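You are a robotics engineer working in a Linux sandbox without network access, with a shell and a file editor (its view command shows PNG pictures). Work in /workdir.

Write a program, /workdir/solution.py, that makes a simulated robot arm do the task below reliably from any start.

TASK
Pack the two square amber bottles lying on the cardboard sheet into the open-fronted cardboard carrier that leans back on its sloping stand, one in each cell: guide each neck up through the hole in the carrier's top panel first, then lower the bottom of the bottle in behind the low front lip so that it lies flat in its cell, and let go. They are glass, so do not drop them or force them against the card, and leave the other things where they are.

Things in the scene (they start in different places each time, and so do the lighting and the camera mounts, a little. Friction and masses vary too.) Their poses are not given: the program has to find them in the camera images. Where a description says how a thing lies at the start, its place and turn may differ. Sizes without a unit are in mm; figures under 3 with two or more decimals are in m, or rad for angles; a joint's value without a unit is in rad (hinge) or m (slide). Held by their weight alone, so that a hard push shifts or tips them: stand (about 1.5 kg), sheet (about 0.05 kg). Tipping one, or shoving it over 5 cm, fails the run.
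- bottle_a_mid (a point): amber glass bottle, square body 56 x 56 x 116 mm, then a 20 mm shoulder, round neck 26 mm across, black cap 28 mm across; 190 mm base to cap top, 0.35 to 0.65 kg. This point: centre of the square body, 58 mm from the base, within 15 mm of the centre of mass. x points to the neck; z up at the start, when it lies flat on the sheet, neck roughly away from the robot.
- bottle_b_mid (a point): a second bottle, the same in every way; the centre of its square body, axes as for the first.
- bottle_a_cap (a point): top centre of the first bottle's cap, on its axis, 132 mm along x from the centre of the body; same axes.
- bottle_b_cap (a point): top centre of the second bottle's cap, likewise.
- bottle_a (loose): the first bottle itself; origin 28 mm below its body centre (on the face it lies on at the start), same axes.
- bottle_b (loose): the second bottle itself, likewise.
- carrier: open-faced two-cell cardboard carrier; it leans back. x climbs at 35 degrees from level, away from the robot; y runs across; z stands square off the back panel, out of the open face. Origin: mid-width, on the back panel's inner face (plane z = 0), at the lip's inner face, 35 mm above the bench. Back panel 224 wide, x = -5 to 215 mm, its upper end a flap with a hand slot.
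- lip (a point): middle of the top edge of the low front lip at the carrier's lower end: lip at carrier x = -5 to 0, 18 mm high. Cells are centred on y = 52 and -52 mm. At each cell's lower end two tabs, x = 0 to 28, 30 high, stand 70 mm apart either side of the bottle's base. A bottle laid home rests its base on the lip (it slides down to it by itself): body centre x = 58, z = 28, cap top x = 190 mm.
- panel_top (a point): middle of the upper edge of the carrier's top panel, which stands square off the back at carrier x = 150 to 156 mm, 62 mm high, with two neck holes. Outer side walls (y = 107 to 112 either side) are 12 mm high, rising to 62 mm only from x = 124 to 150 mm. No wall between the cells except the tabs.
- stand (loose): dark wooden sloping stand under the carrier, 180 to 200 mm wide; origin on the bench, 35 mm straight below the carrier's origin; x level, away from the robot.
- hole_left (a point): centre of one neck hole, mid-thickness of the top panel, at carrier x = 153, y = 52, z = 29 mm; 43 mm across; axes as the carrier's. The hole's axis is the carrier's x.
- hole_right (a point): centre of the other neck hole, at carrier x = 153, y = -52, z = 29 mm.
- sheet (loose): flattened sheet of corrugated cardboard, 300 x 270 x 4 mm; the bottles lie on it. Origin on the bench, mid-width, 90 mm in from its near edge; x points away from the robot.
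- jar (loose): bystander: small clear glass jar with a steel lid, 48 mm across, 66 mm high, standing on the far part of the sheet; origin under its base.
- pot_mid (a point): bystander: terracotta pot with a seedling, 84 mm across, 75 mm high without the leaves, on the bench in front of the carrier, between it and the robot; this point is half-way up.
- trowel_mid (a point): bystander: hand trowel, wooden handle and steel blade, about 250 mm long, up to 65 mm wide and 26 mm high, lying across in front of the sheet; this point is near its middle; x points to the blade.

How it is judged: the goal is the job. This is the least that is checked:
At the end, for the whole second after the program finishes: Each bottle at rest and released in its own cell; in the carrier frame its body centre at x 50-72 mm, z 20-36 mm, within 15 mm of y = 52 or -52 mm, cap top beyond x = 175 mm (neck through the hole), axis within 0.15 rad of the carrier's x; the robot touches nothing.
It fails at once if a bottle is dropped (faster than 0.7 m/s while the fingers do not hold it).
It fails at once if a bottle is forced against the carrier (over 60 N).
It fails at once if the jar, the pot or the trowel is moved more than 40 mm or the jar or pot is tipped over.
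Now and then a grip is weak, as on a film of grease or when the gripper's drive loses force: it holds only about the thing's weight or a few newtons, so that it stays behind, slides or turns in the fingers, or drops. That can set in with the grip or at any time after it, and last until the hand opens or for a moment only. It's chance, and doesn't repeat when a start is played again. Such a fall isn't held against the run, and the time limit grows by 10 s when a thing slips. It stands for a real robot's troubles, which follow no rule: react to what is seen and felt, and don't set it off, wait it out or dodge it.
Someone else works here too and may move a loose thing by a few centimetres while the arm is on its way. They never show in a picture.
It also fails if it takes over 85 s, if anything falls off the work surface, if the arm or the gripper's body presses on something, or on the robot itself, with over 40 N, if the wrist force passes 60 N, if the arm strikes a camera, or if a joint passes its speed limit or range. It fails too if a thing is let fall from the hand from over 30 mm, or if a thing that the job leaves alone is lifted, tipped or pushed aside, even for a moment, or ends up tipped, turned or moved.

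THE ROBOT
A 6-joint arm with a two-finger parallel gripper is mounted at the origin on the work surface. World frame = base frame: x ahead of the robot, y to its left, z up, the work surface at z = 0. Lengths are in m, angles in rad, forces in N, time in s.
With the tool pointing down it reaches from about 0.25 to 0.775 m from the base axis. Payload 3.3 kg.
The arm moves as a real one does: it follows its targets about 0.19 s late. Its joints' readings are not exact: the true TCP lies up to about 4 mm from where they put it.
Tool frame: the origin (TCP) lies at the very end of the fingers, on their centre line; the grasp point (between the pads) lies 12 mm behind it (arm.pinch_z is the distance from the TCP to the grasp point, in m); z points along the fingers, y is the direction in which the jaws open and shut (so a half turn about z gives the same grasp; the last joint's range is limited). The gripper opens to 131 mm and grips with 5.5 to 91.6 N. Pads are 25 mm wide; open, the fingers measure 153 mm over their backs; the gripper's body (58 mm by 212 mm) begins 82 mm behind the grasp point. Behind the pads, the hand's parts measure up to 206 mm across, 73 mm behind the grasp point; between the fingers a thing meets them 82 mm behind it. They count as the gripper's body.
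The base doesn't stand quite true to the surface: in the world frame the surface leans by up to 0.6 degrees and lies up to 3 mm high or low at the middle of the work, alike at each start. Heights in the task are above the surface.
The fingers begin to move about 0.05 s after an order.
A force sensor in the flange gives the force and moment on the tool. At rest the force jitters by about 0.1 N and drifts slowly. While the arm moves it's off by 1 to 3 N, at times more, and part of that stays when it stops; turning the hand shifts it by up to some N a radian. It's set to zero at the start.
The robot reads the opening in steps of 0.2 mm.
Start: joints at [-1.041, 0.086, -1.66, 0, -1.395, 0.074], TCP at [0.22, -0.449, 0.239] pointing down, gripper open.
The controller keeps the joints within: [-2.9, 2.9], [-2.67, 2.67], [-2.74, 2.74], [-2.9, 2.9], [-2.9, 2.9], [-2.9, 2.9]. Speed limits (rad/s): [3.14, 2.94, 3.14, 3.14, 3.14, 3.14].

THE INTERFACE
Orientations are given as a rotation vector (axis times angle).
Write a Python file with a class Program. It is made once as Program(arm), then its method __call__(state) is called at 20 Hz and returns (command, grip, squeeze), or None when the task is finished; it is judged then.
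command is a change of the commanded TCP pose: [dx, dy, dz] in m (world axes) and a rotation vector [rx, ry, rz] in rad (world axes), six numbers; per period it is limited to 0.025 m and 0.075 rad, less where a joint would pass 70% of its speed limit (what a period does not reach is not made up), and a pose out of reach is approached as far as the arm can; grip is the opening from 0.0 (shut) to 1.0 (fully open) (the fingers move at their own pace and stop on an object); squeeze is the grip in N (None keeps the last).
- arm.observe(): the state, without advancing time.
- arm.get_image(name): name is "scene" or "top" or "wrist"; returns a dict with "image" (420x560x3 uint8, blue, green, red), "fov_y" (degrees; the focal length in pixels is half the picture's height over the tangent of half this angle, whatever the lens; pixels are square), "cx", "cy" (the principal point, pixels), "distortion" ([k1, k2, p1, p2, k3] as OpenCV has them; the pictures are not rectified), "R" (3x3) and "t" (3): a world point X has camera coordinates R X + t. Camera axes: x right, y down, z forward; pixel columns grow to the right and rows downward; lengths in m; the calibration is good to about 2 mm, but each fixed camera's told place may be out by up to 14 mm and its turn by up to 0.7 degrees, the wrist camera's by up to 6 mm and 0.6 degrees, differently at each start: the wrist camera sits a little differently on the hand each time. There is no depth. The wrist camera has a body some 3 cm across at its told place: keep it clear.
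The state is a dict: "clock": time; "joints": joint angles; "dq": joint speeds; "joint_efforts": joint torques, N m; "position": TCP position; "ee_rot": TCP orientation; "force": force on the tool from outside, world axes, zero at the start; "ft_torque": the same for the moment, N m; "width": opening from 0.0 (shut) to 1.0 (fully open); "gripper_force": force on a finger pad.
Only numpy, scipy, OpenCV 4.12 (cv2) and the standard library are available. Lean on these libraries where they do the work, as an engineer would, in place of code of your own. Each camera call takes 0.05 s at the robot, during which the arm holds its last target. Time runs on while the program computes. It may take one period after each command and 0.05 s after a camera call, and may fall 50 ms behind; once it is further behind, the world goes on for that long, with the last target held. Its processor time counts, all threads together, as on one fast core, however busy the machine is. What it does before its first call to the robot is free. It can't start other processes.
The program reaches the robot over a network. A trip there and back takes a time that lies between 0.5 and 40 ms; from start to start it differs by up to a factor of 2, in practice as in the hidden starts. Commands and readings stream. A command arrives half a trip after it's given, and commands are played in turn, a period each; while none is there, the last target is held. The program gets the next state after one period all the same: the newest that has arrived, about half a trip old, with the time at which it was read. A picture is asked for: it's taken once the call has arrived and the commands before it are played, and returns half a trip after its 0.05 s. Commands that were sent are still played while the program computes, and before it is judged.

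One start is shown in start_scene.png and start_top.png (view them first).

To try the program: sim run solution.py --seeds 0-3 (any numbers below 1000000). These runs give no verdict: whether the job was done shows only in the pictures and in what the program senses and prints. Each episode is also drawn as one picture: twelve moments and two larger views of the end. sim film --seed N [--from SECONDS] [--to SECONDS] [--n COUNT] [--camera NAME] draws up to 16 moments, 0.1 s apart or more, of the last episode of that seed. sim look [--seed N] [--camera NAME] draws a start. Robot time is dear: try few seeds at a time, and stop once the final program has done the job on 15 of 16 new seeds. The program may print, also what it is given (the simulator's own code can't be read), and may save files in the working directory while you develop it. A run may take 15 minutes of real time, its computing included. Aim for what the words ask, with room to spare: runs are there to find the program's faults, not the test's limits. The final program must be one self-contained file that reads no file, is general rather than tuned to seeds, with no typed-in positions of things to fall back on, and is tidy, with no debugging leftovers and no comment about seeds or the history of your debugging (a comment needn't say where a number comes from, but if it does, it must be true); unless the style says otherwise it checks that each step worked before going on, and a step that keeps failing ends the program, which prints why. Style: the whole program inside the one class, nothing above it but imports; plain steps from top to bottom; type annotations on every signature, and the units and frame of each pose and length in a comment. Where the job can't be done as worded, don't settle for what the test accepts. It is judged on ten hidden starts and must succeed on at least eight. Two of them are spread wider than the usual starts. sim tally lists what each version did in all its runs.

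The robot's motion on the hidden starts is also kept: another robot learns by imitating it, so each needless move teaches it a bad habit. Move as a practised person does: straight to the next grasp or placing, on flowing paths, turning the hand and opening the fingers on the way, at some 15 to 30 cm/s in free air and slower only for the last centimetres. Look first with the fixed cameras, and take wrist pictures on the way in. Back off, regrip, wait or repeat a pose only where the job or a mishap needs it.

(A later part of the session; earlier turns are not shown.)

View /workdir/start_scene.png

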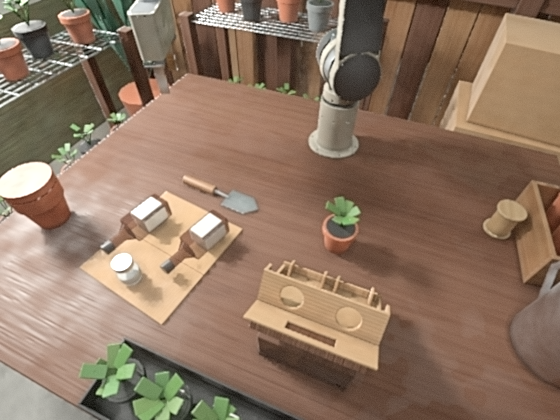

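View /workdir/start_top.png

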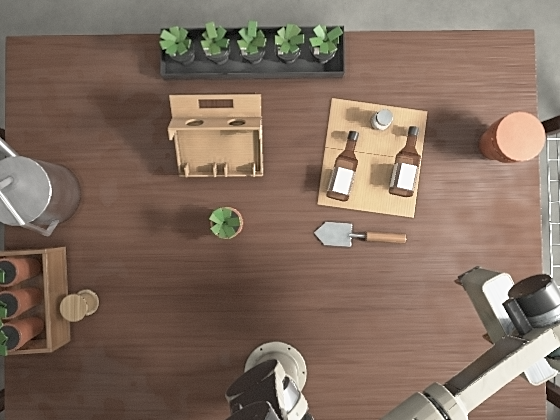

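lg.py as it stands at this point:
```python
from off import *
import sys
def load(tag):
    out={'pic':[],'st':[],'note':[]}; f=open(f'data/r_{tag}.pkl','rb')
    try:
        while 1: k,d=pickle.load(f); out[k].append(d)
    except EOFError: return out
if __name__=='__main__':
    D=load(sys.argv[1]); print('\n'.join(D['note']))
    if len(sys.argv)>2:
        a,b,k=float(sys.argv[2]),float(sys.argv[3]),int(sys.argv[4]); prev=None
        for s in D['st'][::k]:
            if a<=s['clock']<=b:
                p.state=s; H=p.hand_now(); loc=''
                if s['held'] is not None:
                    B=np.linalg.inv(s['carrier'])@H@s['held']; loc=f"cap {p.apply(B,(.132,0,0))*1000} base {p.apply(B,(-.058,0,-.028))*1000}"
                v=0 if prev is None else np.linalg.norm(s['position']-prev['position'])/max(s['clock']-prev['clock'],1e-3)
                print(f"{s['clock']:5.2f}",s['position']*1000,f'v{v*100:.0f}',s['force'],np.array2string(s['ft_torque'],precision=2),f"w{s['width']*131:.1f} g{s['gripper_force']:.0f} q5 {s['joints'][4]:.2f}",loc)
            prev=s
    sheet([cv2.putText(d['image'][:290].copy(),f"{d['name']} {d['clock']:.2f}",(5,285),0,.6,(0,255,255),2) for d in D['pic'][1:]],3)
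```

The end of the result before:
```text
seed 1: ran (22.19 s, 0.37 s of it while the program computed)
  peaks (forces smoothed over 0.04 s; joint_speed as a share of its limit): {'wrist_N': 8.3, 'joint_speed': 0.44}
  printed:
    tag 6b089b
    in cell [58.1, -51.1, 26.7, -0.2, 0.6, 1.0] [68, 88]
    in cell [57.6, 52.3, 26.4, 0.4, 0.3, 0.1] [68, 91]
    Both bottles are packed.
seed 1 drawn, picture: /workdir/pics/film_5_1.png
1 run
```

```bash
cd /workdir; python3 lg.py 6b089b 0 14 2
```

View /workdir/pics/film_5_1.png

View /tmp/m.png

```text
 2.62 bottle d=11.9 [73, 97] [554.1, 82.4, 29.3, -13.0, 0.4, 0.3]
 2.62 carrier d=12.1 [57, 88] [558.5, -153.6, 33.6, 10.0, -34.7, 0.2]
 3.58 bottle d=1.5 [97] [554.4, 81.0, 29.8, -12.9, 0.6, 0.3]
 5.70 held d=4.1 [97] [-11.0, 4.0, 10.7, -0.0, -0.3, 0.0]
 5.70 carrier d=1.9 [94] [557.3, -155.1, 33.6, 10.0, -34.2, 0.1]
 6.62 held d=0.9 [90] [-10.9, 4.0, 9.8, -0.0, -0.6, 0.0]
 6.62 carrier d=1.1 [88] [556.6, -154.8, 33.3, 10.1, -34.1, 0.1]
 7.33 held d=0.7 [94] [-10.7, 4.0, 9.2, 0.0, -0.7, 0.0]
 7.33 carrier d=1.1 [90] [557.4, -154.3, 33.8, 10.1, -34.1, 0.3]
10.49 bottle d=6.4 [68, 88] [599.3, -198.8, 88.2, 9.9, -33.5, 1.5]
12.30 bottle d=15.7 [28, 87] [531.0, 261.0, 27.7, -9.5, 0.2, 0.2]
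12.30 carrier d=4.2 [88] [556.0, -156.8, 31.3, 9.9, -33.9, 0.1]
13.26 bottle d=1.5 [93] [532.1, 260.4, 28.4, -9.4, 0.2, 0.2]
15.78 held d=4.2 [89] [-11.1, 4.0, 11.4, -0.2, -0.4, -0.0]
15.78 carrier d=1.3 [90] [555.9, -156.4, 32.5, 9.7, -33.9, 0.1]
16.29 held d=0.5 [90] [-11.2, 3.7, 11.1, -0.0, -0.3, -0.0]
16.29 carrier d=1.7 [76, 76, 76, 76, 37, 47] [555.6, -155.3, 33.4, 10.0, -33.9, 0.2]
17.07 held d=0.9 [89] [-10.8, 3.8, 10.4, -0.1, -0.5, -0.0]
17.07 carrier d=1.3 [87] [556.7, -154.8, 33.2, 10.0, -33.9, 0.1]
20.23 bottle d=6.8 [68, 91] [580.2, -97.6, 87.3, 10.5, -33.5, -0.0]
 0.00 [ 220.  -448.7  238.1] v0 [0. 0. 0.] [0.01 0.01 0.  ] w131.0 g0 q5 -1.40 
 0.47 [ 220.  -448.7  238.1] v0 [-0.   0.  -0.1] [-0.  0.  0.] w127.1 g0 q5 -1.40 
 0.57 [ 220.1 -448.7  238.1] v0 [-0.3 -0.1  0.4] [-0.02  0.05  0.01] w107.5 g0 q5 -1.40 
 0.68 [ 222.1 -445.7  237.7] v4 [-0.8 -0.8 -0.5] [-0.12  0.04  0.01] w94.0 g0 q5 -1.40 
 0.78 [ 228.  -434.9  236.7] v12 [-0.5 -0.  -1.9] [-0.08  0.07 -0.02] w92.2 g0 q5 -1.39 
 0.88 [ 238.7 -417.7  235.7] v20 [-0.6 -0.1 -0.2] [-0.05  0.04 -0.01] w92.0 g0 q5 -1.39 
 0.97 [ 251.8 -396.4  234.7] v25 [ 1.6 -0.1 -0.1] [-0.03  0.01  0.  ] w92.0 g0 q5 -1.39 
 1.07 [ 266.  -373.5  233.4] v27 [-0.9  1.6  0.7] [ 0.01 -0.    0.01] w92.0 g0 q5 -1.38 
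 1.18 [ 280.4 -349.8  231.9] v28 [-1.1  0.7 -1.8] [-0.   -0.01  0.03] w92.0 g0 q5 -1.38 
 1.27 [ 294.9 -326.   230.3] v28 [1.5 2.1 1. ] [ 0.01 -0.01  0.02] w92.0 g0 q5 -1.38 
 1.38 [ 309.5 -302.1  228.7] v28 [2.  1.9 0.8] [0. 0. 0.] w92.0 g0 q5 -1.38 
 1.48 [ 324.  -278.2  227. ] v28 [2.2 2.5 0.7] [-0.   -0.01  0.03] w92.0 g0 q5 -1.37 
 1.57 [ 338.5 -254.3  225.4] v28 [ 0.8  2.8 -1.5] [0.01 0.01 0.03] w92.0 g0 q5 -1.37 
 1.68 [ 353.1 -230.3  223.7] v28 [-0.2  2.5  0.4] [ 0.01 -0.01  0.02] w92.0 g0 q5 -1.37 
 1.77 [ 367.6 -206.5  222.5] v28 [ 0.1  2.4 -0.6] [ 0.01 -0.01  0.04] w92.0 g0 q5 -1.36 
 1.88 [ 381.6 -182.3  221.8] v28 [2.  3.1 2.7] [ 0.   -0.02  0.04] w92.0 g0 q5 -1.36 
 1.98 [ 394.4 -157.9  218.8] v28 [1.3 3.  0.3] [0.02 0.01 0.04] w92.0 g0 q5 -1.35 
 2.08 [ 408.6 -134.   216.9] v28 [ 2.9  2.7 -0.3] [ 0.03 -0.    0.05] w92.0 g0 q5 -1.35 
 2.17 [ 423.3 -110.3  215.4] v28 [ 4.   4.4 -0.8] [ 0.   -0.    0.05] w92.0 g0 q5 -1.34 
 2.27 [437.8 -86.5 213.9] v28 [3.5 3.2 1.4] [ 0.01 -0.    0.04] w92.0 g0 q5 -1.34 
 2.38 [452.3 -62.6 212.4] v28 [2.1 4.  1.2] [ 0.01 -0.01  0.06] w92.0 g0 q5 -1.34 
 2.48 [466.8 -38.8 210.8] v28 [ 2.1  3.3 -0.8] [0.02 0.   0.06] w92.0 g0 q5 -1.33 
 2.58 [481.4 -14.9 209.3] v28 [ 2.1  5.3 -0.7] [ 0.01 -0.    0.07] w92.0 g0 q5 -1.33 
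 2.73 [503.9  21.8 206.8] v27 [2.4 4.3 0.9] [ 0.15 -0.08  0.06] w92.0 g0 q5 -1.33 
 2.83 [514.4  39.4 205.2] v21 [1.9 3.6 0.5] [0.   0.01 0.07] w92.0 g0 q5 -1.33 
 2.93 [525.6  57.4 203.4] v21 [0.9 4.4 2.1] [0.05 0.01 0.06] w92.0 g0 q5 -1.33 
 3.03 [536.9  72.9 198.2] v20 [3.6 4.9 0.4] [ 0.12 -0.05  0.1 ] w92.0 g0 q5 -1.32 
 3.13 [545.5  81.6 188. ] v16 [1.7 5.6 1.8] [ 0.12 -0.03  0.09] w92.0 g0 q5 -1.31 
 3.23 [551.9  84.1 173.8] v16 [ 2.9  4.9 -1.3] [ 0.03 -0.    0.09] w92.0 g0 q5 -1.28 
 3.33 [558.3  85.8 159.4] v16 [ 1.2  5.3 -0.6] [ 0.08 -0.03  0.09] w92.0 g0 q5 -1.25 
 3.43 [562.3  84.2 143.2] v17 [3.4 4.4 1.2] [ 0.02 -0.04  0.09] w92.0 g0 q5 -1.23 
 3.53 [564.2  81.8 126.8] v17 [ 0.4  4.6 -1. ] [ 0.01 -0.02  0.1 ] w92.0 g0 q5 -1.20 
 3.70 [565.6  79.5 104.9] v13 [ 2.3  4.1 -2.2] [ 0.02 -0.03  0.08] w92.0 g0 q5 -1.16 
 3.80 [566.   79.2  96.9] v8 [2.9 4.9 0.1] [ 0.02 -0.02  0.1 ] w92.0 g0 q5 -1.14 
 3.90 [566.9  79.3  88.4] v9 [1.5 4.6 0.7] [-0.   -0.05  0.08] w92.0 g0 q5 -1.12 
 4.00 [566.7  79.2  77.7] v11 [ 1.8  5.  -0.7] [ 0.02 -0.02  0.09] w92.0 g0 q5 -1.10 
 4.10 [566.3  79.1  66.4] v11 [ 2.1  4.8 -0.4] [ 0.01 -0.01  0.07] w92.0 g0 q5 -1.08 
 4.20 [566.2  78.8  55.3] v11 [2.  3.5 0.2] [ 0.01 -0.01  0.07] w92.0 g0 q5 -1.06 
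 4.30 [566.2  78.6  44.4] v11 [3.  4.7 0.1] [ 0.   -0.02  0.09] w92.0 g0 q5 -1.04 
 4.40 [566.   78.4  34.2] v10 [2.2 4.6 1. ] [ 0.01 -0.03  0.09] w92.0 g0 q5 -1.02 
 4.50 [565.7  78.2  26. ] v8 [2.9 4.4 0.4] [-0.01 -0.03  0.08] w92.0 g0 q5 -1.01 
 4.60 [565.6  78.1  21.4] v5 [2.6 4.2 0.4] [ 0.   -0.03  0.09] w88.1 g0 q5 -1.00 
 4.70 [565.9  78.1  19.7] v2 [ 2.   4.2 -0. ] [ 0.01 -0.03  0.09] w68.5 g0 q5 -1.00 
 4.80 [566.1  78.1  19.5] v0 [1.2 4.3 5.5] [-0.4   0.3   0.07] w55.6 g60 q5 -0.99 
 4.90 [566.1  78.1  19.5] v0 [0.5 4.2 5.8] [-0.33  0.42  0.08] w55.6 g60 q5 -0.99 cap [127.3 180.1 -95. ] base [-31.7 254.4 -16.9]
 5.00 [566.1  78.1  19.5] v0 [0.1 3.9 5.9] [-0.36  0.5   0.07] w55.6 g60 q5 -0.99 cap [127.3 180.1 -95. ] base [-31.7 254.4 -16.9]
 5.10 [566.1  78.1  19.5] v0 [ 2.3  4.  -1.5] [-0.29  0.03  0.06] w55.6 g60 q5 -0.99 cap [127.3 180.1 -95. ] base [-31.6 254.4 -16.9]
 5.20 [563.2  77.6  22.9] v5 [ 2.4  4.7 -6.5] [-0.02 -0.    0.09] w55.6 g60 q5 -1.01 cap [126.4 180.1 -91.1] base [-32.  254.4 -12. ]
 5.30 [561.3  77.2  34.9] v12 [ 1.2  4.  -6.1] [0.04 0.06 0.08] w55.6 g60 q5 -1.03 cap [131.6 180.3 -80.5] base [-26.7 254.3  -0.8]
 5.40 [561.9  76.6  53.4] v19 [ 2.3  3.8 -6.8] [ 0.05 -0.03  0.07] w55.6 g60 q5 -1.06 cap [143.5 180.8 -64.9] base [-16.3 252.8  13.7]
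 5.50 [558.8  73.4  73.4] v20 [ 4.3  4.7 -4.4] [ 0.14 -0.21  0.09] w55.6 g60 q5 -1.07 cap [153.8 181.5 -45.5] base [ -8.8 248.5  31.6]
 5.60 [545.7  65.4  90.7] v23 [ 2.7  7.1 -6.2] [ 0.07 -0.01  0.08] w55.6 g60 q5 -1.08 cap [154.  181.3 -23.1] base [-11.9 239.8  53.8]
 5.70 [528.3  55.1 107.7] v26 [ 1.5  4.6 -6.2] [0.02 0.09 0.08] w55.6 g60 q5 -1.09 cap [150.5 180.9   1.9] base [-19.  228.8  78.4]
 5.87 [502.   39.  133.9] v24 [ 2.   6.  -4.4] [0.02 0.2  0.09] w55.6 g60 q5 -1.11 cap [147.8 185.   42.5] base [-27.7 216.1 113.9]
 5.97 [489.4  29.7 145.5] v19 [ 0.4  6.6 -5.7] [0.11 0.18 0.11] w55.6 g60 q5 -1.12 cap [143.8 184.2  60.8] base [-33.6 205.7 131. ]
 6.07 [476.   16.4 157.7] v22 [ 1.9  6.1 -2.6] [0.08 0.35 0.14] w55.6 g60 q5 -1.14 cap [138.7 179.5  80.5] base [-40.2 191.5 149.4]
 6.17 [467.9  -0.9 167.8] v22 [ 0.7  6.9 -3.4] [0.1  0.4  0.14] w55.6 g60 q5 -1.15 cap [135.8 168.1  96.2] base [-44.  173.5 163.4]
 6.27 [465.1 -23.3 172.1] v23 [ 0.9  7.4 -3. ] [0.02 0.26 0.13] w55.6 g60 q5 -1.16 cap [132.9 148.8 103.9] base [-47.2 150.6 170.6]
 6.37 [465.3 -48.6 173.6] v25 [ 0.2  7.3 -6.1] [0.01 0.35 0.11] w55.6 g60 q5 -1.16 cap [130.2 124.8 107.3] base [-49.8 125.2 174.3]
 6.47 [469.5 -75.3 174.9] v27 [ 1.7  6.5 -5.4] [0.   0.25 0.12] w55.6 g60 q5 -1.17 cap [130.5  98.1 108.7] base [-49.5  98.  175.6]
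 6.57 [ 474.  -102.5  175.1] v28 [ 0.7  7.5 -4.3] [-0.02  0.23  0.13] w55.6 g60 q5 -1.17 cap [130.3  70.7 108.9] base [-49.6  70.4 176.1]
 6.73 [ 481.4 -146.5  175. ] v27 [ 1.6  2.5 -3.2] [-0.28  0.16  0.09] w55.6 g60 q5 -1.18 cap [130.3  25.4 108.3] base [-49.7  25.9 175.2]
 6.83 [ 484.2 -165.4  174.6] v19 [ 0.6  8.3 -6.9] [0.06 0.26 0.14] w55.6 g60 q5 -1.18 cap [129.5   6.3 108.2] base [-50.4   6.7 175.4]
 6.93 [ 488.2 -185.4  174.1] v20 [ 0.3  6.7 -3.7] [-0.06  0.19  0.12] w55.6 g60 q5 -1.19 cap [129.7 -13.9 107.7] base [-50.3 -13.7 174.6]
 7.03 [ 492.5 -202.9  170.7] v18 [ 1.   5.5 -4.1] [-0.16  0.3   0.11] w55.6 g60 q5 -1.18 cap [128.9 -31.9 104.9] base [-51.4 -31.6 170.9]
 7.13 [ 500.2 -213.7  163. ] v15 [-0.9  7.2 -4.3] [-0.14  0.46  0.11] w55.6 g60 q5 -1.15 cap [130.4 -43.9  97.7] base [-51.3 -43.6 159.9]
 7.23 [ 510.1 -218.3  155. ] v14 [ 1.8  5.  -4.8] [-0.15  0.26  0.09] w55.6 g60 q5 -1.11 cap [134.7 -50.1  89.6] base [-48.8 -50.1 146.1]
 7.33 [ 517.8 -218.9  145.2] v13 [ 0.6  5.8 -3.3] [-0.1   0.38  0.11] w55.6 g60 q5 -1.06 cap [136.6 -51.8  80.6] base [-48.5 -52.1 131.7]
 7.49 [ 526.3 -217.5  131.3] v10 [ 0.6  6.6 -3. ] [-0.07  0.52  0.12] w55.6 g60 q5 -1.00 cap [136.3 -52.1  68.5] base [-50.7 -52.3 112.3]
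 7.59 [ 531.5 -217.1  125.1] v8 [ 0.8  6.2 -4. ] [-0.09  0.52  0.11] w55.6 g60 q5 -0.97 cap [137.9 -52.5  62.9] base [-50.  -53.  102.8]
 7.69 [ 536.9 -216.2  118.3] v9 [ 0.5  5.8 -3.6] [-0.11  0.57  0.13] w55.6 g60 q5 -0.93 cap [139.3 -52.5  56.8] base [-49.4 -53.1  92.6]
 7.79 [ 541.7 -215.2  111.7] v8 [-0.1  5.7 -2.5] [-0.11  0.65  0.13] w55.6 g60 q5 -0.90 cap [140.2 -52.4  51. ] base [-49.1 -53.   82.9]
 7.89 [ 546.3 -214.3  105.4] v8 [ 0.8  6.2 -3.9] [-0.13  0.66  0.1 ] w55.6 g60 q5 -0.87 cap [141.1 -52.5  45.2] base [-48.9 -52.9  73.8]
 7.99 [ 550.  -213.2   99.5] v7 [ 0.4  6.5 -2.2] [-0.14  0.71  0.09] w55.6 g60 q5 -0.85 cap [141.3 -52.2  39.8] base [-49.  -52.4  65.7]
 8.09 [ 553.8 -212.4   95.5] v6 [ 0.5  6.5 -2.7] [-0.17  0.63  0.1 ] w55.6 g60 q5 -0.84 cap [142.6 -52.2  35.6] base [-48.  -52.2  59.6]
 8.19 [ 555.6 -211.8   92.2] v4 [ 0.   7.4 -4.3] [-0.11  0.8   0.12] w55.6 g60 q5 -0.83 cap [142.4 -52.5  32.1] base [-48.2 -51.8  55.5]
 8.29 [ 559.7 -211.9   92.2] v4 [-1.4  5.9 -2.8] [-0.18  0.82  0.09] w55.6 g60 q5 -0.83 cap [145.7 -53.3  30.2] base [-45.  -52.5  53.1]
 8.39 [ 567.2 -211.3   95.1] v8 [-0.1  6.2 -3.3] [-0.16  0.76  0.12] w55.6 g60 q5 -0.83 cap [153.7 -53.9  29.1] base [-37.1 -53.3  50.9]
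 8.49 [ 575.1 -210.    98. ] v9 [ 0.6  6.3 -3.8] [-0.14  0.75  0.11] w55.6 g60 q5 -0.83 cap [162.1 -54.   27.8] base [-28.8 -53.5  48.4]
 8.59 [ 583.2 -208.2  100.5] v9 [-0.4  7.  -3.8] [-0.14  0.78  0.12] w55.6 g60 q5 -0.83 cap [170.5 -53.6  25.8] base [-20.6 -53.3  45.5]
 8.69 [ 591.6 -206.6  102.8] v9 [ 0.   5.7 -4.1] [-0.21  0.72  0.08] w55.6 g60 q5 -0.83 cap [178.9 -53.   23.5] base [-12.2 -53.4  42.2]
 8.79 [ 599.7 -203.5  104. ] v9 [ 0.5  6.7 -3.4] [-0.11  0.79  0.14] w55.6 g60 q5 -0.82 cap [186.9 -51.5  21.6] base [ -4.5 -51.8  37.4]
 8.89 [ 610.7 -200.8  105.5] v11 [ 0.6  5.6 -2.2] [-0.17  0.62  0.12] w55.6 g60 q5 -0.79 cap [197.8 -50.2  21.1] base [  5.9 -51.4  29.5]
 8.99 [ 616.3 -198.   101.9] v7 [ 0.5  6.1 -3.2] [-0.19  0.88  0.13] w55.6 g60 q5 -0.75 cap [201.2 -48.4  20.1] base [  9.2 -49.7  20.1]
 9.09 [ 617.7 -196.5   97.5] v5 [-0.6  5.7 -3.6] [-0.22  1.06  0.11] w55.6 g60 q5 -0.70 cap [200.3 -47.4  20.8] base [  8.5 -48.3  12.6]
 9.19 [ 618.6 -196.4   94.5] v3 [-0.4  6.2 -1.7] [-0.26  1.13  0.12] w55.6 g60 q5 -0.67 cap [199.5 -47.6  22.5] base [  8.  -48.3   6.9]
 9.29 [ 619.1 -196.6   92.2] v2 [-0.9  7.6 -2.8] [-0.29  1.2   0.13] w55.6 g60 q5 -0.64 cap [198.4 -48.1  23.8] base [  7.6 -48.5   2.7]
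 9.39 [ 619.2 -196.9   90.4] v2 [-1.6  5.9 -3.4] [-0.28  1.23  0.09] w55.6 g60 q5 -0.63 cap [197.4 -48.5  24.5] base [  6.9 -48.8  -0.1]
 9.49 [ 619.  -197.7   89.6] v1 [-0.7  6.1 -3.3] [-0.26  1.24  0.09] w55.6 g60 q5 -0.62 cap [196.6 -49.3  25.3] base [  6.4 -49.6  -1.2]
 9.59 [ 618.5 -198.9   89.9] v1 [-1.   6.7 -2.2] [-0.29  1.25  0.11] w55.6 g60 q5 -0.61 cap [196.1 -50.3  26.5] base [  6.  -50.6  -0.9]
 9.69 [ 618.1 -199.8   90.5] v1 [-0.2  6.5 -2.1] [-0.28  1.25  0.1 ] w55.6 g60 q5 -0.61 cap [196.  -51.2  27.5] base [  6.  -51.4  -0.3]
 9.79 [ 618.1 -200.4   91.1] v1 [-1.4  5.8  3.1] [-0.17  0.64  0.11] w59.5 g0 q5 -0.61 
 9.89 [ 618.4 -201.    91.8] v1 [-1.5  6.1  2. ] [-0.15  0.65  0.1 ] w73.3 g0 q5 -0.61 
 9.99 [ 618.3 -201.2   92. ] v0 [-1.7  6.   1.5] [-0.16  0.68  0.1 ] w75.7 g0 q5 -0.61 
10.09 [ 617.6 -201.5   92.5] v1 [-0.4  6.2  1.4] [-0.16  0.67  0.11] w75.9 g0 q5 -0.61 
10.19 [ 615.2 -202.1   96.3] v5 [0.6 7.1 2.2] [-0.16  0.66  0.09] w75.9 g0 q5 -0.62 
10.29 [ 608.8 -202.7  104.7] v11 [1.3 5.3 1.5] [-0.16  0.69  0.1 ] w75.9 g0 q5 -0.63 
10.39 [ 600.9 -204.4  118. ] v16 [-0.3  5.7  1.7] [-0.15  0.67  0.09] w75.9 g0 q5 -0.66 
10.49 [ 592.1 -206.3  133.3] v18 [0.5 5.6 1.7] [-0.15  0.66  0.1 ] w75.9 g0 q5 -0.69 
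10.65 [ 579.1 -209.3  155.9] v17 [-0.5  5.8  1.9] [-0.17  0.66  0.08] w79.8 g0 q5 -0.73 
10.75 [ 571.3 -209.6  166. ] v13 [-0.9  5.8  0.7] [-0.19  0.68  0.08] w90.3 g0 q5 -0.76 
10.85 [ 563.2 -207.9  176.9] v14 [-2.2  6.4  3. ] [-0.22  0.68  0.05] w91.8 g0 q5 -0.78 
10.95 [ 556.6 -199.8  186. ] v14 [-1.   5.2  4.1] [-0.25  0.67  0.01] w92.0 g0 q5 -0.79 
11.05 [ 552.3 -181.4  191. ] v20 [-2.3  4.4  4.3] [-0.2   0.64  0.05] w92.0 g0 q5 -0.80 
11.15 [ 549.4 -156.8  193. ] v25 [0.4 4.9 1.8] [-0.13  0.6   0.07] w92.0 g0 q5 -0.80 
11.25 [ 547.3 -130.   193.9] v27 [0.8 6.2 2.7] [-0.1   0.57  0.09] w92.0 g0 q5 -0.81 
11.35 [ 545.6 -102.5  194.6] v28 [0.8 7.3 1.4] [-0.08  0.54  0.08] w92.0 g0 q5 -0.82 
11.45 [543.2 -74.9 194.3] v28 [1.2 4.5 2.1] [-0.07  0.41  0.09] w92.0 g0 q5 -0.85 
11.55 [539.5 -47.2 193.9] v28 [-0.4  4.7  2.8] [-0.07  0.5   0.12] w92.0 g0 q5 -0.88 
11.65 [538.1 -19.9 196. ] v27 [0.2 3.7 1.8] [-0.03  0.41  0.07] w92.0 g0 q5 -0.91 
11.75 [536.8   7.4 197.1] v27 [0.7 4.8 1.8] [-0.02  0.39  0.09] w92.0 g0 q5 -0.95 
11.85 [535.1  34.8 197.6] v27 [-0.3  5.4  3.3] [-0.01  0.34  0.1 ] w92.0 g0 q5 -0.99 
11.95 [533.5  62.2 198.2] v27 [2.4 4.8 2.2] [-0.01  0.31  0.08] w92.0 g0 q5 -1.03 
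12.05 [531.9  89.5 198.8] v27 [3.  4.9 1. ] [0.   0.26 0.07] w92.0 g0 q5 -1.07 
12.15 [530.3 116.9 199.5] v27 [2.  5.4 0.1] [0.02 0.23 0.08] w92.0 g0 q5 -1.12 
12.25 [529.2 143.2 200.4] v26 [1.5 5.2 1.1] [0.   0.18 0.07] w92.0 g0 q5 -1.16 
12.41 [527.2 185.5 201.4] v27 [1.5 6.  2.4] [0.16 0.12 0.1 ] w92.0 g0 q5 -1.23 
12.51 [525.7 205.4 201.3] v20 [0.8 5.1 3.3] [-0.02  0.08  0.1 ] w92.0 g0 q5 -1.26 
12.61 [524.6 226.1 201.1] v21 [1.9 5.5 1.4] [0.05 0.08 0.1 ] w92.0 g0 q5 -1.29 
12.71 [525.4 244.6 197.3] v19 [1.7 4.7 2.8] [0.13 0.04 0.09] w92.0 g0 q5 -1.31 
12.81 [526.6 254.8 187.8] v14 [2.8 6.3 0.9] [ 0.14 -0.03  0.1 ] w92.0 g0 q5 -1.31 
12.91 [528.3 258.8 173.5] v15 [3.2 4.5 0.1] [0.02 0.04 0.06] w92.0 g0 q5 -1.30 
13.01 [533.5 262.7 158.8] v16 [2.3 3.7 2.4] [ 0.05 -0.04  0.08] w92.0 g0 q5 -1.27 
13.11 [537.4 262.8 142.3] v17 [2.5 6.3 1.1] [ 0.03 -0.02  0.09] w92.0 g0 q5 -1.24 
13.21 [539.9 260.8 125.6] v17 [3.2 5.2 1.8] [ 0.01 -0.04  0.09] w92.0 g0 q5 -1.22 
13.38 [542.1 258.9 103.4] v13 [ 2.8  5.4 -0.4] [ 0.   -0.03  0.08] w92.0 g0 q5 -1.18 
13.47 [542.7 258.7  95.4] v8 [1.9 4.5 0.7] [ 0.   -0.03  0.11] w92.0 g0 q5 -1.16 
13.57 [543.6 259.   86.9] v9 [1.9 4.  0.7] [0.02 0.   0.08] w92.0 g0 q5 -1.14 
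13.68 [543.5 258.9  76.2] v11 [2.7 4.4 0.4] [ 0.01 -0.02  0.08] w92.0 g0 q5 -1.12 
13.78 [543.3 258.7  64.9] v11 [ 3.3  4.1 -0. ] [0.02 0.   0.1 ] w92.0 g0 q5 -1.10 
13.88 [543.4 258.6  53.8] v11 [3.1 4.7 0.2] [ 0.02 -0.01  0.09] w92.0 g0 q5 -1.08 
13.97 [543.6 258.5  43. ] v11 [2.5 5.3 1. ] [ 0.   -0.01  0.1 ] w92.0 g0 q5 -1.06
```

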